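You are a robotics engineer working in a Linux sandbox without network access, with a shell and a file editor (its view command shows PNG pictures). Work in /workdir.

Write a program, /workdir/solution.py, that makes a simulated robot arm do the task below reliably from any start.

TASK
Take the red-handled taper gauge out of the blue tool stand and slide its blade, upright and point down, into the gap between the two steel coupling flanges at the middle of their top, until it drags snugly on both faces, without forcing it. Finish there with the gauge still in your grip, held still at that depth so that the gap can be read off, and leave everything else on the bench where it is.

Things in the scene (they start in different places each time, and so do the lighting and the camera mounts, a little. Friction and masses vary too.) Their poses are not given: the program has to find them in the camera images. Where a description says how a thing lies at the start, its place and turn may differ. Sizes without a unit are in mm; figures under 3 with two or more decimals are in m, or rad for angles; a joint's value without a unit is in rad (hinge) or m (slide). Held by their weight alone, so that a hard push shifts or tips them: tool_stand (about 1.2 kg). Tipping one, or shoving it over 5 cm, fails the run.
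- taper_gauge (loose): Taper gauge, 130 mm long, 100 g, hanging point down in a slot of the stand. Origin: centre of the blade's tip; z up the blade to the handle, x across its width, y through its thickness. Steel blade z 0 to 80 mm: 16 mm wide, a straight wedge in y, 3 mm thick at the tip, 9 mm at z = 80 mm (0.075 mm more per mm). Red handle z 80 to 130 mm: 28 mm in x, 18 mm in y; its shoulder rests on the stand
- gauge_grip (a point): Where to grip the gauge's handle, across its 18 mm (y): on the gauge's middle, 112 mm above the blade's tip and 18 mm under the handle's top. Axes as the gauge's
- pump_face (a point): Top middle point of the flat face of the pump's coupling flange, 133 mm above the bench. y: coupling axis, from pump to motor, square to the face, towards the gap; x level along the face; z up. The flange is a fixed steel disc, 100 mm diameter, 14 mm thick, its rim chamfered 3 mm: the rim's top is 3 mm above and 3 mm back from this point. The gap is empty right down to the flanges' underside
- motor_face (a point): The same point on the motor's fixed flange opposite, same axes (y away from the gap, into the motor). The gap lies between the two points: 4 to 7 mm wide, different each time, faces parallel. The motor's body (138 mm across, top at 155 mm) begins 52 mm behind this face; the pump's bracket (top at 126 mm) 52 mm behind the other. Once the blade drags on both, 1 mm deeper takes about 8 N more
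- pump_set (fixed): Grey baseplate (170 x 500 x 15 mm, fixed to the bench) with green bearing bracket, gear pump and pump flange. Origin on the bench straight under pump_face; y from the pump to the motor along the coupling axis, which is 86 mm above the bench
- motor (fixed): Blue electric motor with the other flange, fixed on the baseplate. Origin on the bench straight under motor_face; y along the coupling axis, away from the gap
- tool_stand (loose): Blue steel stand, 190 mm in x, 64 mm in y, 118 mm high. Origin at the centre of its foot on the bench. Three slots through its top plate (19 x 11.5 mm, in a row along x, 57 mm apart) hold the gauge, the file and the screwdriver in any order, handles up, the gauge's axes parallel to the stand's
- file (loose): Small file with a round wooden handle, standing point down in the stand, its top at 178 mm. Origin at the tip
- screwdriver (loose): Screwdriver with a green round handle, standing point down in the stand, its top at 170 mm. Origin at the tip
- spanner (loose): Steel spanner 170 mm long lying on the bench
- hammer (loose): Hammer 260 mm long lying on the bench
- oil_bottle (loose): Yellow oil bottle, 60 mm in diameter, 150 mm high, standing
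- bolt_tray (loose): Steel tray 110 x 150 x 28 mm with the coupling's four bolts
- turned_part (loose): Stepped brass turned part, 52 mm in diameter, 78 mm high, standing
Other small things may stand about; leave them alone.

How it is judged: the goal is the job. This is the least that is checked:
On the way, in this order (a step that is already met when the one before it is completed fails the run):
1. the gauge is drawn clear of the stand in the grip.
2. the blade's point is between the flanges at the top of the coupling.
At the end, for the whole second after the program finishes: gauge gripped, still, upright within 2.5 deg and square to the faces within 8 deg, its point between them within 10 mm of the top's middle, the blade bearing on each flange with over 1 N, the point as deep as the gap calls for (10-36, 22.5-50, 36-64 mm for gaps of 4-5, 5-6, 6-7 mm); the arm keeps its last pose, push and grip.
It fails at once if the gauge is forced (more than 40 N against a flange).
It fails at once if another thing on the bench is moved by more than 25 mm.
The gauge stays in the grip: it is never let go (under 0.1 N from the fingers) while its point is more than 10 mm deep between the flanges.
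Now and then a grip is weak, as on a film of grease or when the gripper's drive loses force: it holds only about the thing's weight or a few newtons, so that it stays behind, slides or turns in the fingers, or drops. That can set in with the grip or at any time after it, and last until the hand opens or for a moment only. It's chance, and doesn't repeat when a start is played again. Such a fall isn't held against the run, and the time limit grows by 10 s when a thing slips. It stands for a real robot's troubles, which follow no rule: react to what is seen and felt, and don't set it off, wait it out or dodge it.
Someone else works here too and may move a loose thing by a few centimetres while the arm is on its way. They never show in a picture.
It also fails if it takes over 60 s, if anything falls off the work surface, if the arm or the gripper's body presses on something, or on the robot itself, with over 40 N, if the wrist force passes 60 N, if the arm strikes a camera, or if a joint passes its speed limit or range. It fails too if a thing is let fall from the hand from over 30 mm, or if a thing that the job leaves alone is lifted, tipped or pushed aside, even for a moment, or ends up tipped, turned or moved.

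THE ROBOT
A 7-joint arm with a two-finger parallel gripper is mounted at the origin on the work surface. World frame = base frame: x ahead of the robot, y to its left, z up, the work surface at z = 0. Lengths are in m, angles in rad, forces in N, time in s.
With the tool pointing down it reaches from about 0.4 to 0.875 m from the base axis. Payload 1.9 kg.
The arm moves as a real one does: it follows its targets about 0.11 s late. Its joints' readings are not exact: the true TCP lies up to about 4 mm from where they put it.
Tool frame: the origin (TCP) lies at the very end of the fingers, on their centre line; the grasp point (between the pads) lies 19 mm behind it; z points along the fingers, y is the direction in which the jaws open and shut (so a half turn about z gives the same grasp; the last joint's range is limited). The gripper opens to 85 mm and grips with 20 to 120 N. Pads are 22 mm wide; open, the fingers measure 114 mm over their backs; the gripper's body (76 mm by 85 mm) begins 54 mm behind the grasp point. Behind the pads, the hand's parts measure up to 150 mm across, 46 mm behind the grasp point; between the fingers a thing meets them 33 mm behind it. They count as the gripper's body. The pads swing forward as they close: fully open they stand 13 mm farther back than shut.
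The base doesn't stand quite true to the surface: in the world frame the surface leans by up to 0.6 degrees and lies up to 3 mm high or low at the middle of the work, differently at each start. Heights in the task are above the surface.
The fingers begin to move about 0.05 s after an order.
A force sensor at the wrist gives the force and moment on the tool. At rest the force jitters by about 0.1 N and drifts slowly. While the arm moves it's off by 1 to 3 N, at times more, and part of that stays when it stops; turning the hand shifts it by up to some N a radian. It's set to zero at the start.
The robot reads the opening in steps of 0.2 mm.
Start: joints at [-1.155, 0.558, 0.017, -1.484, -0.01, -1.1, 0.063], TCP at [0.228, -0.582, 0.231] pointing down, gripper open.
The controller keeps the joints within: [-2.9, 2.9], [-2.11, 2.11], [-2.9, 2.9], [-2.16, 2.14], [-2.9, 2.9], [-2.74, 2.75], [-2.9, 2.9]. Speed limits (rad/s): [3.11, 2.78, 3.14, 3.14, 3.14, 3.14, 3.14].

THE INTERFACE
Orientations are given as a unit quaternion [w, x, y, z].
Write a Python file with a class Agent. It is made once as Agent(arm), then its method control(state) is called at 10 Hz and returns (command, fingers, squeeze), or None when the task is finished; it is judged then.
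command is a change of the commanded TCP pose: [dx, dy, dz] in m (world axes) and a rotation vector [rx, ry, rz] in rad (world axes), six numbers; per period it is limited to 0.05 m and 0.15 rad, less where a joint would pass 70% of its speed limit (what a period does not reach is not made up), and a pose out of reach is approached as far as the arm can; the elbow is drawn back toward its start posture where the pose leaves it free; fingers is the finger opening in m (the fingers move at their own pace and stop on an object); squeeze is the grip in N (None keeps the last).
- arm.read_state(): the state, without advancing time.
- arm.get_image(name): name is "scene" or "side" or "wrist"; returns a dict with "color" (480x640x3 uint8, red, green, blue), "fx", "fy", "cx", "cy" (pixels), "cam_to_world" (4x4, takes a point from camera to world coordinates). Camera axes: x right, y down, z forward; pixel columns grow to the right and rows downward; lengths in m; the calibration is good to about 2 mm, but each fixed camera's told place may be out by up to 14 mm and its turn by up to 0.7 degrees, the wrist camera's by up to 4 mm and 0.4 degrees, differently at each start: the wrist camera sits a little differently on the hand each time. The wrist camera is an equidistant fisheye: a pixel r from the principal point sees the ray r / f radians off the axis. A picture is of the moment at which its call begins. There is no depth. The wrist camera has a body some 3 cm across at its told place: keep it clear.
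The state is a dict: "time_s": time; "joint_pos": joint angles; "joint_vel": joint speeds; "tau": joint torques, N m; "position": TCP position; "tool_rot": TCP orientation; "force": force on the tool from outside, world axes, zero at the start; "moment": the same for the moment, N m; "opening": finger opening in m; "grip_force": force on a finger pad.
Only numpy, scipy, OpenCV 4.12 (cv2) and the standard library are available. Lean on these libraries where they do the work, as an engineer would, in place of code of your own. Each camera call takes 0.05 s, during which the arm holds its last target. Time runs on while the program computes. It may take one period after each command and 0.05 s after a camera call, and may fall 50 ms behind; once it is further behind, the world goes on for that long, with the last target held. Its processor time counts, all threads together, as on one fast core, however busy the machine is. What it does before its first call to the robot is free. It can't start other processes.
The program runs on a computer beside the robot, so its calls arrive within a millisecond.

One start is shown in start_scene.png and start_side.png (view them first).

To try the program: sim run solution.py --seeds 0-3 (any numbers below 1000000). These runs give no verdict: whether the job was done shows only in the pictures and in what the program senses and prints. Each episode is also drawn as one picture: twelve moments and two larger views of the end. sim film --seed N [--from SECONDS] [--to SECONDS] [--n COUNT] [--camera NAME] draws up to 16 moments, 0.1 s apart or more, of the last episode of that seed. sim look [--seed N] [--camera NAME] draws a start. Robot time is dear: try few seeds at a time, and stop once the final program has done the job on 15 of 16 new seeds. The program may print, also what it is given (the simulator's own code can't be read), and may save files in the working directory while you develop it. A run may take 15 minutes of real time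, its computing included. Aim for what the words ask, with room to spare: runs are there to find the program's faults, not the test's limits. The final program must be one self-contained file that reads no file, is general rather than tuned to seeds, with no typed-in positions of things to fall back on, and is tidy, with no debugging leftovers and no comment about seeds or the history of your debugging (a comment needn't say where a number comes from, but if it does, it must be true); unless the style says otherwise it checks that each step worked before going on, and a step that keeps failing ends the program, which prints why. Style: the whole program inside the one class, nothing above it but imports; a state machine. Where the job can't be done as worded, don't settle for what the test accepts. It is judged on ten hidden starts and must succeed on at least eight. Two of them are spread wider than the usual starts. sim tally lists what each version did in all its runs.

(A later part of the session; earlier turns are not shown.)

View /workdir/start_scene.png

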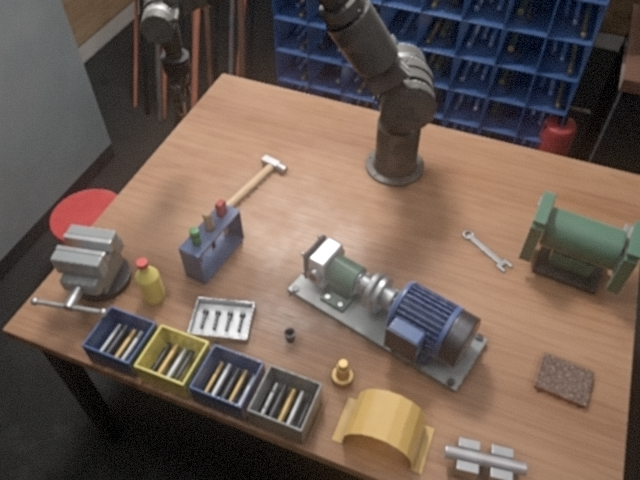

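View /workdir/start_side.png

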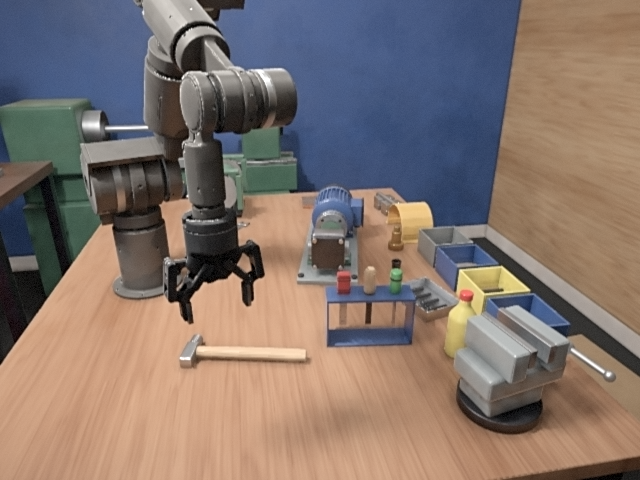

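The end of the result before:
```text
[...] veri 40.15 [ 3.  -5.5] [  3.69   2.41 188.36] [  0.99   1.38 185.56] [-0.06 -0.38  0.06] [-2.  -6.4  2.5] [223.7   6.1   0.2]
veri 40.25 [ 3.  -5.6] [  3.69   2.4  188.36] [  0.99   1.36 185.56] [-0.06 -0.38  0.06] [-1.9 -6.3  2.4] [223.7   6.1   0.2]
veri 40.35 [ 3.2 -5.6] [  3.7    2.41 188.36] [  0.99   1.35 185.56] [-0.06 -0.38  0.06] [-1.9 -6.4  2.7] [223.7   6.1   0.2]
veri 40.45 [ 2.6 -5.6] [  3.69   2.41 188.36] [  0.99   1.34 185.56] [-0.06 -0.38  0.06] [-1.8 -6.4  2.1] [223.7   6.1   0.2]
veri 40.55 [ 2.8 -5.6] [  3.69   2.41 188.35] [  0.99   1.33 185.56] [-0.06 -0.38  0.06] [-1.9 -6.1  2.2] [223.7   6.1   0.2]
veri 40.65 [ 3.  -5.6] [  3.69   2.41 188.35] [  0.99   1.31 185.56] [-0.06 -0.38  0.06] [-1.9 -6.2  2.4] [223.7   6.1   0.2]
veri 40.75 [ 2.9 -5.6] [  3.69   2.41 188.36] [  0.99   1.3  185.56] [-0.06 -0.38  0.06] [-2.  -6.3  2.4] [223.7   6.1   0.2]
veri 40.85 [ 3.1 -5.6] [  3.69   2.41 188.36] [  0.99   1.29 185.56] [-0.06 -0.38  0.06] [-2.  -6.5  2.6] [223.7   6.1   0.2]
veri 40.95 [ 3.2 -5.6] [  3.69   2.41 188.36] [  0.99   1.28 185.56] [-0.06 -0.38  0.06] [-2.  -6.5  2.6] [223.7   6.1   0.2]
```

```bash
cd /workdir && cat -n solution.py | sed -n 1,420p
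```

```bash
cd /workdir && cat -n solution.py | sed -n '421,$p'; cat devtail.py inj.py
```

```text
     1	import cv2
     2	import numpy as np
     3	from scipy.ndimage import gaussian_filter1d
     4	from scipy.optimize import least_squares
     5	from scipy.spatial.transform import Rotation
     6	
     7	
     8	class Agent:
     9	    """Draws the taper gauge from its stand and seats it between the coupling flanges.
    10	
    11	    A state machine: each state is a generator that yields one command per control period
    12	    and returns the name of the next state.
    13	
    14	        survey > find_gauge > reach > grip > draw > carry > aim > insert > seat > verify
    15	
    16	    release, straighten, withdraw and retrieve put a failed step right.
    17	
    18	    Poses are 4x4 matrices; units are m, rad and N. `slot` is the bench pose under the hanging
    19	    gauge and `coupling` the bench pose under the middle of the gap, y along the coupling axis.
    20	    The gauge's pose in the hand, `held`, is (x, y, z, pitch) of its grip point in the tool's
    21	    axes, counted from the grasp point, with z towards the blade's tip.
    22	    """
    23	
    24	    # Geometry
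    25	    STAND_TOP = 0.118
    26	    GRIP_HEIGHT = 0.150        # the gauge's grip point above the bench while it hangs in the stand
    27	    GRIP_TO_TIP = 0.112
    28	    AXIS_HEIGHT = 0.086
    29	    FACE_TOP = 0.133
    30	    # Face, chamfer, back of the rim and end of the hub: radius, distance behind the face, runs of points.
    31	    FLANGE_CIRCLES = ((0.047, 0.0, 8), (0.050, 0.003, 8), (0.0495, 0.014, 8), (0.0265, 0.042, 4))
    32	
    33	    # Arm and hand
    34	    GRASP_BACK = 0.019         # the grasp point behind the TCP
    35	    SENSOR_TO_TCP = 0.205
    36	    CAMERA_ASIDE = 0.023       # the wrist camera's offset along the jaws
    37	    MIN_RADIUS = 0.39
    38	    CARRY_HEIGHT = 0.215       # the blade's tip above the bench on the way
    39	    WIDE_OPEN = 0.085
    40	    AROUND_HANDLE = 0.042
    41	    SQUEEZE = 70.0
    42	    HARD_SQUEEZE = 120.0
    43	    WEAK_GRIP = SQUEEZE / 2
    44	
    45	    # Feeding the blade in
    46	    FEED, ENTRY_FEED = 0.0005, 0.0003         # down, per period
    47	    GIVE_LOOSE, GIVE_WEDGED = 8e-5, 1.5e-5    # sideways, per period and newton
    48	    FIRST_DRAG = 1.5                          # push at which the steady feed stops
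    49	    SNUG_PUSH = 3.5
    50	
    51	    CARRYING = ("draw", "carry", "aim", "insert", "seat", "verify", "straighten", "withdraw")
    52	
    53	    def __init__(self, arm):
    54	        self.arm = arm
    55	        self.state = "survey"
    56	        self.running = None
    57	        self.failures = {}
    58	        self.surveys = 0
    59	        self.sensed = None
    60	        self.target = None
    61	        self.fingers, self.squeeze = self.WIDE_OPEN, self.SQUEEZE
    62	        self.camera_shift = np.zeros(3)
    63	        self.calibrated = False
    64	        self.slot = self.coupling = self.tare = self.free_lead = None
    65	        self.held = self.as_gripped = self.grip_pose = None
    66	
    67	    def control(self, state):
    68	        self.sensed = state
    69	        if self.target is None:
    70	            self.target = self.tool_pose(state)
    71	        if self.state in self.CARRYING and self.weak_grip():
    72	            self.squeeze = self.HARD_SQUEEZE
    73	        while self.state != "finished":
    74	            self.running = self.running or getattr(self, self.state)()
    75	            try:
    76	                return next(self.running), self.fingers, self.squeeze
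    77	            except StopIteration as end:
    78	                self.state, self.running = end.value, None
    79	        return None
    80	
    81	    def retry(self, state, why, attempts=4):
    82	        """Go to `state` after a failed step, or stop if that failure keeps coming back."""
    83	        self.failures[why] = self.failures.get(why, 0) + 1
    84	        if self.failures[why] >= attempts:
    85	            return self.give_up(f"{why}, {attempts} times")
    86	        print(f"{self.sensed['time_s']:.1f} s: {why}; going to {state}")
    87	        return state
    88	
    89	    def give_up(self, why):
    90	        print(f"Stopped in {self.state}: {why}")
    91	        return "finished"
    92	
    93	    # States
    94	
    95	    def survey(self):
    96	        """Find the gauge and the coupling roughly, with the fixed cameras."""
    97	        yield from self.rise_to(0.28, settle=0)
    98	        scene, side = self.look("scene"), self.look("side")
    99	        self.calibrate_camera(self.look())
   100	        self.surveys += 1
   101	        slot = self.spot_gauge(scene, side) if self.surveys % 2 else self.spot_gauge(side, scene)
   102	        coupling = self.spot_coupling(scene)
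   103	        self.coupling = self.coupling if coupling is None else coupling
   104	        if slot is None or self.coupling is None:
   105	            return self.retry("survey", "the fixed cameras do not show the gauge in its stand and the coupling")
   106	        self.slot = slot
   107	        return "find_gauge"
   108	
   109	    def find_gauge(self):
   110	        """Measure the gauge's place with the wrist camera above the stand."""
   111	        yield from self.rise_to(0.23, settle=0)
   112	        self.fingers = self.WIDE_OPEN
   113	        row_middle = self.slot @ self.frame([0.03, 0, 0])
   114	        lookout = self.hand_at(row_middle, [-0.025, self.CAMERA_ASIDE, 0.26])
   115	        yield from self.move(self.within_reach(lookout), settle=3)
   116	        view = self.calibrate_camera(self.look())
   117	        slot = self.spot_gauge(view, expected=self.slot)
   118	        slot = None if slot is None else self.fit_slot(view, slot)
   119	        if slot is None:
   120	            return self.retry("survey", "the wrist camera does not find the gauge in the stand")
   121	        self.slot = slot
   122	        return "reach"
   123	
   124	    def reach(self):
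   125	        """Come down round the handle, checking twice that it is still there."""
   126	        self.fingers = self.AROUND_HANDLE
   127	        for height, speed in ((0.19, 0.3), (self.GRIP_HEIGHT - self.GRASP_BACK, 0.12)):
   128	            if not (yield from self.move(self.hand_at(self.slot, [0, 0, height]), speed, guard=12.0)):
   129	                return self.retry("find_gauge", "the hand met something on its way down")
   130	            if not self.still_in_slot():
   131	                return self.retry("find_gauge", "the gauge is no longer where it was")
   132	        return "grip"
   133	
   134	    def grip(self):
   135	        """Close on the handle and note how the upright gauge lies in the hand."""
   136	        self.fingers, self.squeeze = 0.0, self.SQUEEZE
   137	        yield from self.wait(7)
   138	        if not self.holding() or self.weak_grip():
   139	            return self.retry("release", "no firm grip on the handle", attempts=8)
   140	        self.grip_pose, self.held = self.tool_pose(self.sensed), np.zeros(4)
   141	        view = self.look()
   142	        for free in ((0, 2), (2, 3)):
   143	            held = self.fit_held(view, self.held, free)
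   144	            self.held = self.held if held is None else held
   145	        self.as_gripped = self.held
   146	        return "draw"
   147	
   148	    def release(self):
   149	        """Let go of the gauge hanging in the stand and get ready to grip it again."""
   150	        self.fingers = self.AROUND_HANDLE
   151	        yield from self.wait(3)
   152	        grip_pose = self.hand_at(self.slot, [0, 0, self.GRIP_HEIGHT - self.GRASP_BACK])
   153	        arrived = yield from self.move(grip_pose, 0.08, settle=2, guard=12.0)
   154	        return "grip" if arrived and self.still_in_slot() else "find_gauge"
   155	
   156	    def draw(self):
   157	        """Lift the gauge straight out of its slot; while its blade is in there, a bad grip is taken anew."""
   158	        full_lift = self.CARRY_HEIGHT - (self.GRIP_HEIGHT - self.GRIP_TO_TIP)
   159	        for lift, speed in ((0.015, 0.06), (0.060, 0.12), (full_lift, 0.2)):
   160	            yield from self.move(self.frame([0, 0, lift]) @ self.grip_pose, speed, settle=1)
   161	            if not self.follow_gauge(self.look()):
   162	                return self.retry("find_gauge", "the gauge stayed behind or fell")
   163	            if lift < full_lift and (self.slipped(self.held, self.as_gripped) or self.weak_grip()):
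   164	                slide = self.held[2] - self.as_gripped[2]
   165	                yield from self.move(self.frame([0, 0, slide + 0.002]) @ self.grip_pose, 0.06, settle=2, guard=6.0)
   166	                return self.retry("release", "the grip is weak", attempts=8)
   167	        return "carry"
   168	
   169	    def carry(self):
   170	        """Take the gauge to the coupling and measure gap and blade in one picture."""
   171	        for place in ([-0.075, self.CAMERA_ASIDE, self.CARRY_HEIGHT], [-0.055, self.CAMERA_ASIDE, 0.165]):
   172	            yield from self.move(self.within_reach(self.tip_at(place)), settle=3)
   173	            view = self.look()
   174	            if not self.follow_gauge(view, blade_clear=True):
   175	                return self.retry("find_gauge", "the gauge stayed behind or fell")
   176	            coupling = self.find_coupling(view)
   177	            if coupling is None:
   178	                return self.retry("carry", "the wrist camera does not find the flanges")
   179	            self.coupling = coupling
   180	        return "aim"
   181	
   182	    def aim(self):
   183	        """Hold the tip just over the gap and line it up by sight."""
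   184	        hover = [0, 0, self.FACE_TOP + 0.011]
   185	        if not (yield from self.move(self.tip_at(hover), 0.2, guard=8.0)):
   186	            return self.retry("withdraw", "the blade met something above the gap")
   187	        view = self.look()
   188	        if not self.follow_gauge(view):
   189	            return "retrieve"
   190	        coupling, quality = self.fit_gap(view, self.coupling, 0.004)
   191	        if quality < 0.3:
   192	            return self.retry("withdraw", "the gap is not under the blade")
   193	        self.coupling = coupling
   194	        yield from self.move(self.tip_at(hover), settle=2)
   195	        samples = []
   196	        for _ in range(4):
   197	            yield from self.wait(1)
   198	            samples.append(np.r_[self.sensed["force"], self.sensed["moment"]])
   199	        self.tare, self.free_lead = np.mean(samples, axis=0), self.lead()
   200	        return "insert"
   201	
   202	    def insert(self):
   203	        """Feed the blade down, giving way sideways, until it starts to drag."""
   204	        dragging = held_up = 0
   205	        while dragging < 2:
   206	            if not self.holding():
   207	                return "retrieve"
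   208	            (push, side), depth = self.contact(), self.depth()
   209	            entering = depth < 0.005
   210	            if depth < -0.003 and abs(side) < 0.15:
   211	                self.free_lead += 0.3 * (self.lead() - self.free_lead)
   212	            held_up = held_up + 1 if abs(side) > 7 or (entering and push > 4) else 0
   213	            if held_up > 25 or abs(side) > 14 or (entering and push > 9) or depth > 0.085:
   214	                return self.retry("withdraw", "the blade did not find the gap")
   215	            excess = push - 0.2 * abs(side)
   216	            dragging = dragging + 1 if excess > self.FIRST_DRAG and not entering else 0
   217	            if abs(excess) < 0.8:
   218	                self.tare[2] += 0.03 * excess    # follow the sensor's drift
   219	            feed = self.ENTRY_FEED if -0.007 < depth < 0.003 else self.FEED
   220	            yield self.feed(0.0 if dragging or held_up else feed, self.GIVE_LOOSE)
   221	        return "seat"
   222	
   223	    def seat(self):
   224	        """Ease the blade on until it bears snugly and evenly on both faces."""
   225	        highest = self.held[2]
   226	        for _ in range(14):
   227	            pushes = []
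   228	            for _ in range(4):
   229	                yield self.feed(0.0, self.GIVE_WEDGED)
   230	                pushes.append(self.contact()[0])
   231	            if not self.follow_gauge(self.look()):
   232	                return "retrieve"
   233	            push, highest = sorted(pushes)[-2], max(highest, self.held[2])
   234	            riding_up = self.held[2] < highest - 0.002    # a weak grip is giving all that it can
   235	            if push > self.SNUG_PUSH or (riding_up and push > 1.2):
   236	                return "verify"
   237	            yield self.feed(np.clip(0.0003 * (self.SNUG_PUSH + 0.7 - push), 0, 0.001), self.GIVE_WEDGED)
   238	        return self.retry("withdraw", "the blade does not get snug")
   239	
   240	    def verify(self):
   241	        """Let the arm come to rest, then check grip, uprightness, place, depth and even bearing."""
   242	        for period in range(40):
   243	            yield self.feed(0.0, self.GIVE_WEDGED)
   244	            if period >= 12 and abs(self.contact()[1]) < 2.0:
   245	                break
   246	        if abs(self.contact()[1]) > 5.0:
   247	            return self.retry("withdraw", "the blade bears on one face only")
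   248	        if not self.follow_gauge(self.look()):
   249	            return "retrieve"
   250	        gauge = np.linalg.inv(self.coupling) @ self.gauge_pose()
   251	        if abs(gauge[0, 2]) > np.radians(1.5):
   252	            return self.retry("straighten", "the gauge leans")
   253	        if abs(self.apply(gauge, [0, 0, self.GRIP_TO_TIP])[0]) > 0.007 or not 0.008 < self.depth() < 0.066:
   254	            return self.retry("withdraw", "the blade is wedged in the wrong place")
   255	        push, side = self.contact()
   256	        print(f"Seated {1e3 * self.depth():.1f} mm deep, push {push:.1f} N, side force {side:.1f} N")
   257	        return "finished"
   258	
   259	    def straighten(self):
   260	        """Back the blade off the faces, then swing it upright about its tip."""
   261	        yield from self.rise_to(self.target[2, 3] + 0.007, speed=0.02, settle=2)
   262	        if not self.follow_gauge(self.look()):
   263	            return "retrieve"
   264	        gauge = np.linalg.inv(self.coupling) @ self.gauge_pose()
   265	        pivot = self.coupling @ self.frame(self.apply(gauge, [0, 0, self.GRIP_TO_TIP]))
   266	        swing = pivot @ self.frame([0, 0, 0], pitch=np.arcsin(gauge[0, 2])) @ np.linalg.inv(pivot)
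   267	        yield from self.move(swing @ self.target, 0.015, settle=2, guard=8.0)
   268	        return "insert"
   269	
   270	    def withdraw(self):
   271	        """Pull the blade straight up, clear of the coupling."""
   272	        yield from self.rise_to(self.sensed["position"][2] + max(self.depth(), 0) + 0.035, speed=0.08, settle=1)
   273	        return "carry" if self.holding() else "retrieve"
   274	
   275	    def retrieve(self):
   276	        """Take hold again of a gauge that slid out of the fingers and stands in the gap."""
   277	        self.fingers, self.squeeze = self.AROUND_HANDLE, self.SQUEEZE
   278	        yield from self.wait(5)
   279	        for _ in range(2):
   280	            view = self.look()
   281	            held = self.search_held(view, self.as_gripped, 0.11)
   282	            if held is None:
   283	                return self.give_up("the gauge fell from the hand and is not standing in the gap")
   284	            gauge = view["tool"] @ self.in_hand(held)
   285	            if not (yield from self.move(gauge @ np.linalg.inv(self.in_hand(self.as_gripped)), 0.08, guard=8.0)):
   286	                return self.give_up("the hand met something on its way to the fallen gauge")
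   287	        self.fingers, self.held = 0.0, self.as_gripped
   288	        yield from self.wait(6)
   289	        self.follow_gauge(self.look())
   290	        return self.retry("withdraw", "the gauge slid out of the fingers")
   291	
   292	    # Motion and touch
   293	
   294	    def command(self, pose):
   295	        """The command that takes the arm's target to `pose`."""
   296	        turn = Rotation.from_matrix(pose[:3, :3] @ self.target[:3, :3].T).as_rotvec()
   297	        step = np.r_[pose[:3, 3] - self.target[:3, 3], turn]
   298	        self.target = pose
   299	        return step
   300	
   301	    def wait(self, periods):
   302	        for _ in range(periods):
   303	            yield np.zeros(6)
   304	
   305	    def glide(self, goal, speed):
   306	        """Poses, one a period, easing from the target to `goal` in an arc round the base."""
   307	        start = self.target
   308	        turn = Rotation.from_matrix(goal[:3, :3] @ start[:3, :3].T).as_rotvec()
   309	        a, b = (np.array([np.hypot(*p[:2, 3]), np.arctan2(p[1, 3], p[0, 3]), p[2, 3]]) for p in (start, goal))
   310	        length = np.linalg.norm((b - a) * [1, max(a[0], b[0]), 1])
   311	        duration = max(1.5 * length / speed, 1.3 * np.linalg.norm(turn), np.sqrt(5 * length), 0.2)
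   312	        poses = []
   313	        for u in np.linspace(0, 1, int(np.ceil(10 * duration)) + 1)[1:]:
   314	            share = u * u * (3 - 2 * u)
   315	            radius, bearing, height = a + share * (b - a)
   316	            poses.append(self.frame([radius * np.cos(bearing), radius * np.sin(bearing), height]))
   317	            poses[-1][:3, :3] = Rotation.from_rotvec(share * turn).as_matrix() @ start[:3, :3]
   318	        return poses
   319	
   320	    def move(self, goal, speed=0.4, settle=4, guard=np.inf):
   321	        """Go to `goal` and rest there `settle` periods; False if a force over `guard` stopped the arm."""
   322	        force = self.sensed["force"]
   323	        for _ in range(2):
   324	            for pose in self.glide(goal, speed) + [goal] * settle:
   325	                yield self.command(pose)
   326	                if np.linalg.norm(self.sensed["force"] - force) > guard:
   327	                    yield self.command(self.tool_pose(self.sensed))
   328	                    return False
   329	            if settle < 3 or self.on_target():
   330	                break
   331	            yield from self.wait(5)
   332	            if self.on_target():
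   333	                break
   334	            self.target = self.tool_pose(self.sensed)    # the controller dropped what it could not reach
   335	        return True
   336	
   337	    def on_target(self):
   338	        error = np.linalg.inv(self.target) @ self.tool_pose(self.sensed)
   339	        return np.linalg.norm(error[:3, 3]) < 0.0035 and Rotation.from_matrix(error[:3, :3]).magnitude() < 0.012
   340	
   341	    def rise_to(self, height, speed=0.3, settle=4):
   342	        if height > self.target[2, 3]:
   343	            yield from self.move(self.frame([0, 0, height - self.target[2, 3]]) @ self.target, speed, settle)
   344	
   345	    def lead(self):
   346	        """How far the arm's target is ahead of the tool, across the gap."""
   347	        return (self.target[:3, 3] - self.sensed["position"]) @ self.coupling[:3, 1]
   348	
   349	    def feed(self, down, compliance):
   350	        """One small step down the gap, yielding `compliance` m/N to the force across it.
   351	
   352	        The joints stick and then jump, so once the target is a little ahead of the tool it only creeps.
   353	        """
   354	        side = self.contact()[1]
   355	        give = 0.0
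   356	        if abs(side) > 0.15:
   357	            full = compliance * abs(side)
   358	            room = 0.0001 + min(3 * full, 0.0008) - np.sign(side) * (self.lead() - self.free_lead)
   359	            give = np.sign(side) * min(np.clip(room, 0.15 * full, full), 0.0003)
   360	        return self.command(self.frame(give * self.coupling[:3, 1] - [0, 0, down]) @ self.target)
   361	
   362	    def contact(self):
   363	        """The flanges' force on the blade: (upward, across the gap); the latter from the quieter moment."""
   364	        wrench = np.r_[self.sensed["force"], self.sensed["moment"]] - self.tare
   365	        lever = self.sensed["position"][2] + self.SENSOR_TO_TCP - self.FACE_TOP
   366	        return wrench[2], wrench[3:] @ self.coupling[:3, 0] / lever
   367	
   368	    def still_in_slot(self):
   369	        """Look for the gauge where it was last seen in the stand, and update that place."""
   370	        slot = self.fit_slot(self.look(), self.slot, least_share=0.35)    # the fingers hide part of the plate
   371	        if slot is None or np.linalg.norm((slot - self.slot)[:2, 3]) > 0.006:
   372	            return False
   373	        self.slot = slot
   374	        return True
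   375	
   376	    def holding(self):
   377	        return 0.014 < self.sensed["opening"] < 0.022
   378	
   379	    @staticmethod
   380	    def slipped(held, before):
   381	        return abs(held[2] - before[2]) > 0.0015 or abs(held[3] - before[3]) > np.radians(1.5)
   382	
   383	    def weak_grip(self):
   384	        return self.sensed["grip_force"] < self.WEAK_GRIP
   385	
   386	    def follow_gauge(self, view, blade_clear=False):
   387	        """Update the gauge's pose in the hand, gripping harder if it slips; False if it is gone."""
   388	        if not self.holding():
   389	            return False
   390	        held = self.fit_held(view, self.held, (2, 3))
   391	        if held is None or self.slipped(held, self.held):
   392	            held = self.search_held(view, self.held, 0.036)
   393	        if held is None:
   394	            return True
   395	        if self.slipped(held, self.held):
   396	            print(f"{self.sensed['time_s']:.1f} s: the gauge slipped in the fingers")
   397	            self.squeeze = self.HARD_SQUEEZE
   398	        self.held = held
   399	        if blade_clear:
   400	            held = self.fit_held(view, held, (0, 1, 2, 3) if self.slipped(held, self.as_gripped) else (1, 2, 3))
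   401	            self.held = self.held if held is None else held
   402	        return True
   403	
   404	    # Poses
   405	
   406	    @staticmethod
   407	    def frame(origin, yaw=0.0, pitch=0.0, roll=0.0):
   408	        pose = np.eye(4)
   409	        pose[:3, :3] = Rotation.from_euler("ZYX", [yaw, pitch, roll]).as_matrix()
   410	        pose[:3, 3] = origin
   411	        return pose
   412	
   413	    @staticmethod
   414	    def apply(pose, points):
   415	        return np.asarray(points) @ pose[:3, :3].T + pose[:3, 3]
   416	
   417	    @staticmethod
   418	    def tool_pose(state):
   419	        pose = np.eye(4)
   420	        pose[:3, :3] = Rotation.from_quat(np.roll(state["tool_rot"], -1)).as_matrix()
```

```text
   421	        pose[:3, 3] = state["position"]
   422	        return pose
   423	
   424	    def hand_at(self, pose, offset):
   425	        """The tool pointing down at `offset` from `pose` or from its half turn.
   426	
   427	        Of the two, the one facing away from the base keeps the last joint mid-range; near a tie the
   428	        hand keeps the way it faces.
   429	        """
   430	        preferred = pose[:2, 3] / np.linalg.norm(pose[:2, 3]) + 0.4 * self.target[:2, 0]
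   431	        half_turn = self.frame([0, 0, 0], np.pi if pose[:2, 0] @ preferred < 0 else 0.0)
   432	        return pose @ half_turn @ self.frame(offset, roll=np.pi)
   433	
   434	    def within_reach(self, pose):
   435	        outward = np.r_[pose[:2, 3], 0]
   436	        return self.frame(outward * max(self.MIN_RADIUS / np.linalg.norm(outward) - 1, 0)) @ pose
   437	
   438	    def in_hand(self, held):
   439	        return self.frame(held[:3] - [0, 0, self.GRASP_BACK], pitch=held[3])
   440	
   441	    def gauge_in_hand(self):
   442	        """The gauge's pose on the tool; it hung upright when gripped, so pitch counts from then."""
   443	        return self.in_hand(self.held - [0, 0, 0, self.as_gripped[3]])
   444	
   445	    def tip_at(self, place):
   446	        """The tool pose that holds the gauge upright with its tip at `place` in the coupling's frame."""
   447	        gauge = self.hand_at(self.coupling, np.add(place, [0, 0, self.GRIP_TO_TIP]))
   448	        return gauge @ np.linalg.inv(self.gauge_in_hand())
   449	
   450	    def gauge_pose(self):
   451	        return self.tool_pose(self.sensed) @ self.gauge_in_hand()
   452	
   453	    def depth(self):
   454	        return self.coupling[2, 3] + self.FACE_TOP - self.apply(self.gauge_pose(), [0, 0, self.GRIP_TO_TIP])[2]
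   455	
   456	    # Pictures
   457	
   458	    def look(self, camera="wrist"):
   459	        tool = self.tool_pose(self.arm.read_state())
   460	        view = dict(self.arm.get_image(camera), tool=tool, fisheye=camera == "wrist")
   461	        view["lab"] = cv2.cvtColor(view["color"].astype(np.float32) / 255, cv2.COLOR_RGB2Lab)
   462	        return self.shift_camera(view, self.camera_shift) if view["fisheye"] else view
   463	
   464	    def shift_camera(self, view, shift):
   465	        return dict(view, cam_to_world=self.frame(view["tool"][:3, :3] @ shift) @ view["cam_to_world"])
   466	
   467	    @staticmethod
   468	    def project(view, points):
   469	        pose = view["cam_to_world"]
   470	        p = (points - pose[:3, 3]) @ pose[:3, :3]
   471	        if view["fisheye"]:
   472	            r = np.hypot(p[..., 0], p[..., 1]) + 1e-12
   473	            scale = np.arctan2(r, p[..., 2]) / r
   474	        else:
   475	            scale = 1.0 / np.maximum(p[..., 2], 1e-3)
   476	        return p[..., :2] * scale[..., None] * [view["fx"], view["fy"]] + [view["cx"], view["cy"]]
   477	
   478	    @staticmethod
   479	    def back_project(view, pixel, height):
   480	        uv = (np.asarray(pixel) - [view["cx"], view["cy"]]) / [view["fx"], view["fy"]]
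   481	        angle = np.linalg.norm(uv)
   482	        ray = np.r_[uv * np.sinc(angle / np.pi), np.cos(angle)] if view["fisheye"] else np.r_[uv, 1.0]
   483	        pose = view["cam_to_world"]
   484	        ray = pose[:3, :3] @ ray
   485	        return pose[:3, 3] + ray * (height - pose[2, 3]) / min(ray[2], -1e-3)
   486	
   487	    @staticmethod
   488	    def sample(image, pixels):
   489	        rows = pixels.reshape(-1, pixels.shape[-2], 2).astype(np.float32)
   490	        values = cv2.remap(image, rows, None, cv2.INTER_LINEAR, borderMode=cv2.BORDER_REPLICATE)
   491	        return values.reshape(pixels.shape[:-1] + image.shape[2:])
   492	
   493	    @staticmethod
   494	    def redness(lab):
   495	        return lab[..., 1] - 0.7 * np.abs(lab[..., 2])
   496	
   497	    def tint(self, lab, colour):
   498	        """How clearly Lab values show a paint colour, from 0 to 1."""
   499	        a, b = lab[..., 1], lab[..., 2]
   500	        if colour == "red":
   501	            return np.clip((self.redness(lab) - 3) / 10, 0, 1)
   502	        if colour == "green":
   503	            return np.clip((-a - 1.5) / 6, 0, 1) * (b < 14 - 0.8 * a)
   504	        if colour == "blue":
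   505	            return np.clip((-b - 2) / 8, 0, 1)
   506	        return np.clip((b - 1.5 * a - 12) / 10, 0, 1) * (b > 22)
   507	
   508	    # Finding things by colour
   509	
   510	    @staticmethod
   511	    def without_cast(view):
   512	        """The view with the light's colour cast, as shown by the grey things in it, taken out."""
   513	        lab = view["lab"]
   514	        pixels = lab[::4, ::4].reshape(-1, 3)
   515	        pixels = pixels[(pixels[:, 0] > 30) & (pixels[:, 0] < 85)]
   516	        cast = np.zeros(3)
   517	        for radius in (9, 5, 3):
   518	            shade = pixels - (pixels[:, :1] + 16) * cast
   519	            grey = pixels[np.hypot(shade[:, 1], shade[:, 2]) < radius]
   520	            if len(grey) > 100:
   521	                cast[1:] = np.median(grey[:, 1:] / (grey[:, :1] + 16), axis=0)
   522	        return dict(view, lab=lab - (lab[..., :1] + 16) * cast.astype(np.float32))
   523	
   524	    def blobs(self, view, colour, height, smallest, largest=np.inf):
   525	        """The centres of a colour's patches within reach, taken to lie at `height`; areas in m2."""
   526	        mask = (self.tint(view["lab"], colour) > 0.4).astype(np.uint8)
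   527	        # Where blue paint meets wood there is a thin reddish fringe; other colours tend to break up.
   528	        mask = cv2.morphologyEx(mask, cv2.MORPH_OPEN if colour == "red" else cv2.MORPH_CLOSE, np.ones((3, 3), np.uint8))
   529	        _, _, stats, centres = cv2.connectedComponentsWithStats(mask)
   530	        found = []
   531	        for count, centre in zip(stats[1:, cv2.CC_STAT_AREA], centres[1:]):
   532	            if count >= 6:
   533	                point, right, below = (self.back_project(view, centre + d, height) for d in ([0, 0], [1, 0], [0, 1]))
   534	                area = count * np.linalg.norm(np.cross(right - point, below - point))
   535	                if smallest < area < largest and 0.25 < np.hypot(*point[:2]) < 0.95:
   536	                    found.append(point)
   537	        return found
   538	
   539	    def colours(self, view, pose, low, high):
   540	        """The Lab colours seen at a lattice of points filling a box."""
   541	        points = np.stack(np.meshgrid(*np.linspace(low, high, 5).T), -1).reshape(1, -1, 3)
   542	        return self.sample(view["lab"], self.project(view, self.apply(pose, points)))[0]
   543	
   544	    def spot_gauge(self, *views, expected=None):
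   545	        """The bench pose under a red handle on a blue plate, x towards the green handle beside it."""
   546	        best, best_score = None, 0.0
   547	        for view in views:
   548	            height = self.STAND_TOP + (0.045 if view["fisheye"] else 0.03)
   549	            greens = self.blobs(view, "green", height, 4e-5, 6e-3)
   550	            for red in self.blobs(view, "red", height, 4e-5, 6e-3):
   551	                rows = [(green - red, np.abs(np.linalg.norm(green - red) - np.array([0.057, 0.114])).min())
   552	                        for green in greens]
   553	                if expected is not None and np.linalg.norm(red[:2] - expected[:2, 3]) < 0.08:
   554	                    rows = [row for row in rows if abs(row[0] @ expected[:3, 0]) > 0.6 * np.linalg.norm(row[0])]
   555	                    rows.append((expected[:3, 0], 0.024))
   556	                for along, miss in rows:
   557	                    if miss > 0.025:
   558	                        continue
   559	                    pose = self.frame([*red[:2], 0], np.arctan2(along[1], along[0]))
   560	                    plate = self.colours(view, pose, [-0.03, -0.028, self.STAND_TOP], [0.09, 0.028, self.STAND_TOP])
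   561	                    under = self.colours(view, pose, [-0.02, -0.02, 0.07], [0.02, 0.02, 0.11])
   562	                    handle = self.colours(view, pose, [-0.005, -0.005, height], [0.005, 0.005, height])
   563	                    score = ((plate[:, 2] < 5).mean() - self.tint(under, "yellow").mean() - 15 * miss
   564	                             + np.clip(self.redness(handle).mean() / 25, 0, 1) - 0.7)
   565	                    if score > best_score:
   566	                        best, best_score = pose, score
   567	            if best_score > 0.5:
   568	                break
   569	        return best
   570	
   571	    def spot_coupling(self, view):
   572	        """The bench pose under bare steel between a green bracket and a blue motor, y towards the motor."""
   573	        view = self.without_cast(view)
   574	        best, best_score = None, 0.2
   575	        blues = self.blobs(view, "blue", 0.10, 4e-3)
   576	        for green in self.blobs(view, "green", 0.08, 1e-3):
   577	            for blue in blues:
   578	                axis = (blue - green)[:2]
   579	                if not 0.17 < np.linalg.norm(axis) < 0.31:
   580	                    continue
   581	                pose = self.frame([*(green[:2] + 0.43 * axis), 0], np.arctan2(-axis[0], axis[1]))
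   582	                pump, bracket, hubs, motor = (
   583	                    self.colours(view, pose, [-half, y0, z], [half, y1, z]) for half, y0, y1, z in
   584	                    ((0.03, -0.19, -0.15, 0.12), (0.02, -0.12, -0.07, 0.11),
   585	                     (0.02, -0.03, 0.03, 0.11), (0.045, 0.09, 0.20, 0.13)))
   586	                steel = np.prod([(np.hypot(p[:, 1], p[:, 2]) < 10).mean() + 0.2 for p in (pump, hubs)])
   587	                score = steel * self.tint(bracket, "green").mean() * self.tint(motor, "blue").mean()
   588	                if score > best_score:
   589	                    best, best_score = pose, score
   590	        return best
   591	
   592	    # Measuring things by their edges
   593	
   594	    @staticmethod
   595	    def line(start, end, pieces=1):
   596	        """A straight edge as short runs of points."""
   597	        return np.linspace(start, end, 8 * pieces).reshape(pieces, 8, 3)
   598	
   599	    def rim_points(self, radius, angle, y):
   600	        return np.stack(np.broadcast_arrays(radius * np.sin(angle), y, self.AXIS_HEIGHT + radius * np.cos(angle)), -1)
   601	
   602	    def arc(self, radius, y, eye, pieces):
   603	        """The side of a circle round the coupling axis that faces `eye`."""
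   604	        middle = np.arctan2(eye[0], eye[2] - self.AXIS_HEIGHT)
   605	        return self.rim_points(radius, np.linspace(middle - 1, middle + 1, 8 * pieces).reshape(pieces, 8), y)
   606	
   607	    def flanks(self, radius, y0, y1, eye, pieces):
   608	        """The outline of a cylinder round the coupling axis, seen from `eye`."""
   609	        middle = np.arctan2(eye[0], eye[2] - self.AXIS_HEIGHT)
   610	        span = np.arccos(radius / np.hypot(eye[0], eye[2] - self.AXIS_HEIGHT))
   611	        return np.concatenate([self.line(self.rim_points(radius, a, y0), self.rim_points(radius, a, y1), pieces)
   612	                               for a in (middle - span, middle + span)])
   613	
   614	    def fit_edges(self, view, image, model, spread, floor, polarity=None):
   615	        """Fit model(x), runs of edge points in the world, to the edges in `image`.
   616	
   617	        x starts at zero and is searched over +-spread by voting, then polished by robust least
   618	        squares. Edges weaker than `floor` a pixel are ignored; `polarity`, if given, is how the
   619	        image changes from a run's left to its right. Returns x and which runs were found.
   620	        """
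   621	        spread = np.array(spread, float)
   622	        x = np.zeros(len(spread))
   623	        for share in (1.0, 0.25):
   624	            pixels = self.project(view, model(x * spread))
   625	            along = np.gradient(pixels, axis=1)
   626	            normal = along[..., ::-1] * [-1, 1] / (np.linalg.norm(along, axis=-1, keepdims=True) + 1e-9)
   627	            slopes = np.stack([((self.project(view, model((x + 0.01 * unit) * spread)) - pixels) * normal)
   628	                               .sum(-1).mean(-1) / 0.01 for unit in np.eye(len(x))], axis=1)
   629	            reach = int(min(share * np.abs(slopes).sum(1).max(), 60)) + 4
   630	            offsets = np.arange(-reach, reach + 0.1, 0.5)
   631	            profile = self.sample(image, pixels[:, :, None] + offsets[:, None] * normal[:, :, None]).mean(1)
   632	            change = np.atleast_3d(2 * gaussian_filter1d(profile, 1.6, axis=1, order=1))
   633	            if polarity is None:
   634	                strength = np.linalg.norm(change, axis=-1)
   635	            else:
   636	                strength = np.maximum((change * np.atleast_2d(polarity)[:, None]).sum(-1), 0)
   637	            strength *= ((pixels > 2) & (pixels < np.array(image.shape[1::-1]) - 3)).all(axis=(1, 2))[:, None]
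   638	            vote = strength / (strength + 2 * floor)
   639	
   640	            rows = np.arange(len(vote))
   641	            counts = np.clip(share * np.abs(slopes).max(0), 1, (30000 ** (1 / len(x)) - 1) / 2).astype(int)
   642	            grid = np.stack(np.meshgrid(*[np.linspace(-share, share, 2 * n + 1) for n in counts]), -1)
   643	            grid = grid.reshape(-1, len(x))
   644	            index = np.clip(np.rint(2 * (grid @ slopes.T + reach)).astype(int), 0, len(offsets) - 1)
   645	            step = grid[(vote[rows, index].sum(1) - 0.1 * ((x + grid) ** 2).sum(1)).argmax()]
   646	
   647	            near = np.abs(offsets - (slopes @ step)[:, None]) <= 2.0
   648	            peak = np.clip((strength * near).argmax(1), 1, len(offsets) - 2)
   649	            before, top, after = (strength[rows, peak + k] for k in (-1, 0, 1))
   650	            found = (top >= np.maximum(before, after)) & (top > floor)
   651	            seen = offsets[peak] + found * 0.25 * (after - before) / np.maximum(2 * top - before - after, 1e-6)
   652	            weight = found * np.sqrt(vote[rows, peak])
   653	            step = least_squares(lambda d: np.r_[weight * (slopes @ d - seen), 0.3 * (x + d)], step,
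   654	                                 loss="soft_l1", f_scale=0.4, max_nfev=15).x
   655	            x = x + step
   656	        return x * spread, found & (np.abs(slopes @ step - seen) < 1.2)
   657	
   658	    def calibrate_camera(self, view):
   659	        """Correct the wrist camera's place on the hand from the outline of the wide-open pads, once."""
   660	        if self.calibrated or self.sensed["opening"] < self.WIDE_OPEN - 0.002:
   661	            return view
   662	        runs = []
   663	        for side in (-1, 1):
   664	            y, z = side * self.sensed["opening"] / 2, -0.014
   665	            edges = (self.line([0.0085, y + side * 0.006, z], [0.0085, y + side * 0.001, z]),
   666	                     self.line([0.006, y, z], [-0.008, y, z], 3),
   667	                     self.line([-0.011, y, z - 0.003], [-0.011, y, z - 0.021], 3))
   668	            runs += [edge[:, ::side] for edge in edges]
   669	        pads = np.concatenate(runs)
   670	        lab = view["lab"]
   671	        unlike_pad = np.log(lab[..., 0] + 10) + np.hypot(lab[..., 1], lab[..., 2]) / 25    # pads are dark or grey
   672	        shift, found = self.fit_edges(view, unlike_pad, lambda x: self.apply(view["tool"], pads - x),
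   673	                                      [0.006] * 3, 0.05, 1)
   674	        if found.mean() < 0.85:
   675	            return view
   676	        self.camera_shift, self.calibrated = shift, True
   677	        return self.shift_camera(view, shift)
   678	
   679	    def fit_slot(self, view, pose, least_share=0.6):
   680	        """Refine spot_gauge's pose on the top plate's sides and the handle's top; None if they don't fit."""
   681	        plate = np.concatenate([self.line([-0.034, y, self.STAND_TOP], [0.092, y, self.STAND_TOP], 8)
   682	                                for y in (-0.032, 0.032)])
   683	        x, sides = self.fit_edges(view, view["lab"] * np.float32([0.3, 1, 1]),
   684	                                  lambda x: self.apply(pose @ self.frame([0, x[0], x[1]], x[2]), plate),
   685	                                  [0.012, 0.010, 0.15], 1.5)
   686	        pose = pose @ self.frame([0, x[0], x[1]], x[2])
   687	        # The end of the top that faces the camera blends into the handle's side, so the far end is used.
   688	        far = -1 if self.apply(np.linalg.inv(pose), view["cam_to_world"][:3, 3])[0] > 0 else 1
   689	        end = self.line([0.0138, 0.006, 0.1665], [0.0138, -0.006, 0.1665], 3) * [far, far, 1]
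   690	        x, handle = self.fit_edges(view, self.redness(view["lab"]), lambda x: self.apply(pose, end + [x[0], 0, 0]),
   691	                                   [0.010], 1.0, 1)
   692	        pose = pose @ self.frame([x[0], 0, 0])
   693	        patches = (self.colours(view, pose, [x0 * far, -0.006, 0.1665], [x1 * far, 0.006, 0.1665])
   694	                   for x0, x1 in ((0.001, 0.011), (0.017, 0.026)))
   695	        red, beyond = (self.redness(patch.mean(axis=0)) for patch in patches)
   696	        return pose if sides.mean() > least_share and handle.any() and red > max(4.0, 2 * beyond) else None
   697	
   698	    def find_coupling(self, view):
   699	        """The coupling's pose from a wrist picture, fitted from its colours and from where it was; or None."""
   700	        guesses = [self.coupling]
   701	        spotted = self.spot_coupling(view)
   702	        if spotted is not None and spotted[:3, 1] @ self.coupling[:3, 1] > 0.9:
   703	            guesses.append(spotted)
   704	        pose, quality = max((self.fit_coupling(view, guess) for guess in guesses), key=lambda fit: fit[1])
   705	        return pose if quality > 0.4 else None
   706	
   707	    def fit_coupling(self, view, pose):
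   708	        """Refine `pose` on the baseplate's sides, then on the flanges; also returns the share of edges found."""
   709	        eye = self.apply(np.linalg.inv(pose), view["cam_to_world"][:3, 3])
   710	        runs = [self.line([x, -0.21, 0.015], [x, 0.06, 0.015], 12) for x in (-0.0844, 0.0844)]
   711	        runs.append(self.flanks(0.040, -0.125, -0.062, eye, 4))
   712	        runs += [self.flanks(0.0265, side * 0.021, side * 0.043, eye, 2) for side in (-1, 1)]
   713	        runs = np.concatenate(runs)
   714	        level = self.frame([0, 0, -pose[2, 3]]) @ pose
   715	        x, found = self.fit_edges(view, view["lab"] * np.float32([0.4, 1, 1]),
   716	                                  lambda x: self.apply(level @ self.frame([x[0], 0, x[1]], x[2]), runs),
   717	                                  [0.025, 0.008, 0.10], 0.7)
   718	        pose, rims = self.fit_gap(view, level @ self.frame([x[0], 0, x[1]], x[2]), 0.035)
   719	        return pose, min(found.mean(), rims)
   720	
   721	    def fit_gap(self, view, pose, spread):
   722	        """Slide `pose` along the axis onto the middle of the gap; also returns the share of edges found."""
   723	        eye = self.apply(np.linalg.inv(pose), view["cam_to_world"][:3, 3])
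   724	
   725	        def rims(x):
   726	            middle, half_gap = x[0], 0.0023 + x[1]
   727	            arcs = [self.arc(radius, middle + side * (half_gap + back), eye, pieces)
   728	                    for side in (-1, 1) for radius, back, pieces in self.FLANGE_CIRCLES]
   729	            return self.apply(pose, np.concatenate(arcs))
   730	
   731	        x, found = self.fit_edges(view, view["lab"], rims, [spread, 0.001], 0.8)
   732	        return pose @ self.frame([0, x[0], 0]), found.mean()
   733	
   734	    def handle_edges(self):
   735	        """Where the red stops and starts on the held handle's near face (ribs, shoulder) and top."""
   736	        runs = [self.line([0.014, -0.006, z], [0.014, 0.006, z], 2) for z in (-0.0105, -0.0045, 0.0166, 0.0297)]
   737	        runs += [self.line([0.014, 0.006, z], [0.014, -0.006, z], 2) for z in (-0.0075, -0.0014, 0.0204)]
   738	        return np.concatenate(runs + [self.line([-0.0127, 0.002, -0.0168], [-0.0127, -0.006, -0.0168], 3)])
   739	
   740	    def fit_held(self, view, held, free):
   741	        """Refine the `free` parts of `held`, y from the blade; None unless the handle's edges fit."""
   742	        runs = self.handle_edges()
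   743	        on_handle, polarity = len(runs), [[1, 0]] * len(runs)
   744	        if 1 in free:
   745	            runs = np.concatenate([runs, self.line([0.008, -0.0037, 0.053], [0.008, -0.0016, 0.110], 4),
   746	                                   self.line([0.008, 0.0016, 0.110], [0.008, 0.0037, 0.053], 4),
   747	                                   self.line([0.008, -0.001, 0.1116], [0.008, 0.001, 0.1116], 2)])
   748	            polarity += [[0, -1]] * (len(runs) - on_handle)
   749	        axes = np.eye(4)[list(free)]
   750	        x, found = self.fit_edges(view, np.dstack([self.redness(view["lab"]), view["lab"][..., 2]]),
   751	                                  lambda x: self.apply(view["tool"] @ self.in_hand(held + x @ axes), runs),
   752	                                  axes @ [0.004, 0.003, 0.003, 0.05], 0.6, polarity)
   753	        return held + x @ axes if found[:on_handle].mean() > 0.6 else None
   754	
   755	    def search_held(self, view, held, longest_slide):
   756	        """The slide and pitch, searched widely, that best explain the red in the picture; None without red."""
   757	        runs = self.handle_edges()
   758	        outward = np.sign(runs[:, -1, 1] - runs[:, 0, 1])
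   759	        edges = runs.mean(axis=1)
   760	        inside = np.r_[np.linspace([0.014, 0, 0.026], [0.014, 0, -0.015], 8),
   761	                       np.linspace([0.008, -0.002, -0.017], [-0.010, -0.002, -0.017], 4)]
   762	        outside = np.array([[0.014, 0, 0.034], [0.014, 0, 0.039], [-0.016, -0.002, -0.017], [-0.020, -0.002, -0.017]])
   763	        slides, pitches = np.arange(-0.018, longest_slide, 0.0006), np.radians(np.arange(-35, 35.1, 1))
   764	        turned = np.stack([self.apply(self.in_hand(np.r_[held[:2], 0, p]), np.r_[edges, inside, outside])
   765	                           for p in pitches])
   766	        pixels = self.project(view, self.apply(view["tool"], turned + slides[:, None, None, None] * [0, 0, 1]))
   767	        red = cv2.blur(self.redness(view["lab"]), (9, 1))
   768	        values = self.sample(np.dstack([gaussian_filter1d(red, 1.0, axis=0, order=1), np.clip(red / 12, 0, 1)]), pixels)
   769	        on_edges, on_inside, on_outside = np.split(values, np.cumsum([len(edges), len(inside)]), axis=2)
   770	        score = (np.tanh(on_edges[..., 0] * outward / 2).mean(-1)
   771	                 + on_inside[..., 1].mean(-1) - 0.5 * on_outside[..., 1].mean(-1))
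   772	        i, j = np.unravel_index(score.argmax(), score.shape)
   773	        if on_inside[i, j, :, 1].mean() < 0.4:
   774	            return None
   775	        rough = np.r_[held[:2], slides[i], pitches[j]]
   776	        fine = self.fit_held(view, rough, (2, 3))
   777	        return rough if fine is None else fine


Base = Agent
class Agent(Base):
    def __init__(s, arm):
        super().__init__(arm); s.log=[]; s.ims=[]; s.last=None; s.q=[]
    def look(s, camera="wrist"):
        v=super().look(camera); s.ims.append(dict({k:x for k,x in v.items() if k!='lab'},state=s.state,t=s.sensed['time_s'],held=s.held,slot=s.slot,coupling=s.coupling)); return v
    def fit_edges(s,*a):
        x,f=super().fit_edges(*a); s.q.append(int(100*f.mean())); s.lastx=x; return x,f
    def fit_gap(s,v,p,sp):
        r=super().fit_gap(v,p,sp)
        if sp<.01: print('    gap %.1f  corr %.1f'%(4.6+2e3*s.lastx[1],1e3*s.lastx[0]))
        return r
    def control(s, st):
        import pickle,os,traceback
        try: c=super().control(st)
        except Exception: print(traceback.format_exc()); c=None
        if c is None and s.tare is not None and getattr(s,'extra',0)<10:
            s.extra=getattr(s,'extra',0)+1; c=(np.zeros(6),s.fingers,s.squeeze)
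        if s.state!=s.last:
            h='' if s.held is None else (s.held*[1e3,1e3,1e3,57.3]).round(1)
            print('  [%.1f] %s'%(st['time_s'],s.state),h,s.q,'gf %.0f'%st['grip_force']); s.q=[]; s.last=s.state
        s.log.append(dict(st=st,target=s.target.copy(),state=s.state,held=s.held,contact=s.contact() if s.tare is not None else None,depth=s.depth() if s.tare is not None and s.held is not None else None))
        if c is None or st['time_s']>59.5 and not hasattr(s,'saved'):
            s.saved=1; n=f'/workdir/d/r{len(os.listdir("/workdir/d"))}.pkl'
            print(n,'cam',(s.camera_shift*1e3).round(1),'C',None if s.coupling is None else (s.coupling[:3,3]*1e3).round(),'min grip',round(min([l['st']['grip_force'] for l in s.log if l['state'] in('carry','aim','insert','seat','verify')]+[999]),1))
            pickle.dump((s.log,s.ims),open(n,'wb'))
        return c


Dev = Agent
class Agent(Dev):
    """fault injection"""
    MODE = 'XXX'
    def __init__(s,arm): super().__init__(arm); s.n=0; s.done=False; s.k=0; s.ng=0
    def fit_gap(s,v,p,sp):
        r=super().fit_gap(v,p,sp)
        if sp<.01 and s.MODE=='miss':
            s.k+=1; r=(r[0]@s.frame([0,{1:-.003}.get(s.k,0),0]),r[1])
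        return r
    def draw(s):
        if s.MODE!='tilt': return (yield from super().draw())
        s.fingers=.042; yield from s.wait(5)
        g=s.grip_pose@s.frame([0,0,-.019])@s.frame([0,0,0],pitch=np.radians(-7))@s.frame([.001,0,.019-.014])
        yield from s.move(g,.05); s.fingers=0; yield from s.wait(7)
        t=np.linalg.inv(s.tool_pose(s.sensed))@s.grip_pose@s.in_hand(s.as_gripped); print('   truth',((t[:3,3]+[0,0,.019])*1e3).round(1),np.degrees(np.arcsin(t[0,2])).round(1))
        yield from s.move(s.frame([0,0,.165])@s.target,.12); s.follow_gauge(s.look()); return 'carry'
    def verify(s):
        if s.MODE=='tilt' and not s.k: s.k=1; s.as_gripped=s.as_gripped+[0,0,0,.05]
        return (yield from super().verify())
    def control(s,st):
        c=super().control(st)
        if c is None or s.done: return c
        m=s.MODE; hit=False
        if m=='carry' and s.state=='carry': s.n+=1; hit=s.n>=8; N=2; f=.0180
        if m=='draw' and s.state=='draw': s.n+=1; hit=s.n>=2; N=3; f=.020
        if m=='gap' and s.state=='insert' and s.depth()>.0: hit=True; N=5; f=.021
        if hit:
            s.k+=1; s.done=s.k>=N; print('    inject',st['time_s'],st['grip_force'],st['opening']); return c[0],f,c[2]
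        return c
```

```bash
cd /workdir && cp solution.py solution_before_fix.txt && python3 - <<'EOF'
s=open('solution.py').read()
def rep(a,b):
    global s
    assert s.count(a)==1,a
    s=s.replace(a,b)
rep("release, straighten, withdraw and retrieve put","release, withdraw and retrieve put")
rep('"verify", "straighten", "withdraw")','"verify", "withdraw")')
i=s.index("    def straighten(self):"); j=s.index("    def withdraw(self):")
s=s[:i]+s[j:]
rep('self.retry("straighten", "the gauge leans")','self.retry("withdraw", "the gauge leans")')
rep("""    FEED, ENTRY_FEED = 0.0005, 0.0003         # down, per period
""","""    FEED, ENTRY_FEED = 0.0005, 0.0003         # down, per period
    QUICK_FEED = 0.0012                       # the same, where an earlier try found the blade to run free
""")
rep("""        self.held = self.as_gripped = self.grip_pose = None
""","""        self.held = self.as_gripped = self.grip_pose = None
        self.snug_depth = 0.0
""")
rep("""            feed = self.ENTRY_FEED if -0.007 < depth < 0.003 else self.FEED
""","""            feed = self.QUICK_FEED if 0.005 < depth < self.snug_depth - 0.010 else self.FEED
            feed = self.ENTRY_FEED if -0.007 < depth < 0.003 else feed
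""")
rep("""        for period in range(40):
""","""        self.snug_depth = self.depth()
        for period in range(40):
""")
open('solution.py','w').write(s)
EOF
cat solution.py devtail.py inj.py | sed "s/XXX/tilt/" > dev_tilt.py && sim run dev_tilt.py --seeds 41
```

```text
seed 41: ran (54.1 s)
  peaks (forces smoothed over 0.04 s; joint_speed as a share of its limit): {'wrist_N': 13.41, 'joint_speed': 0.18}
  printed:
      [0.0] survey  [] gf 0
      [0.5] find_gauge  [100] gf 0
      [2.4] reach  [100, 100] gf 0
      [4.7] grip  [100, 100, 81, 66] gf 0
      [5.4] draw [ 1.8  0.  -0.3 -0. ] [94, 94] gf 69
       truth [ 0.7 -0.  14.7] 6.9
    10.1 s: the gauge slipped in the fingers
      [10.1] carry [ 1.8  0.  11.6  6.5] [29, 82] gf 117
      [13.4] aim [-0.1  0.9 15.3  6.9] [82, 100, 90, 67, 97, 75, 100, 100, 87, 66, 90, 66] gf 117
        gap 5.5  corr 0.8
      [15.3] insert [-0.1  0.9 15.4  7.2] [100, 62] gf 117
      [29.6] seat [-0.1  0.9 15.4  7.2] [] gf 118
      [31.1] verify [-0.1  0.9 15.4  7.1] [100, 100, 100] gf 118
    32.5 s: the gauge leans; going to withdraw
      [32.5] withdraw [-0.1  0.9 15.3  7.1] [100] gf 118
      [34.4] carry [-0.1  0.9 15.3  7.1] [] gf 118
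      [36.3] aim [-0.1  0.8 15.3  6.9] [100, 100, 100, 60, 100, 69, 100, 100, 95, 75, 92, 75] gf 118
        gap 5.6  corr 0.8
      [38.2] insert [-0.1  0.8 15.4  7.2] [100, 60] gf 118
      [48.0] seat [-0.1  0.8 15.4  7.2] [] gf 118
      [48.4] verify [-0.1  0.8 15.4  7.2] [100] gf 118
    Seated 53.3 mm deep, push 3.6 N, side force -0.1 N
      [51.8] finished [-0.1  0.8 15.4  7.2] [100] gf 118
    /workdir/d/r32.pkl cam [-3.5 -0.5  2.1] C [575.  98.   1.] min grip 117.3
seed 41 drawn, picture: /workdir/pics/film_33_41.png
1 run
```

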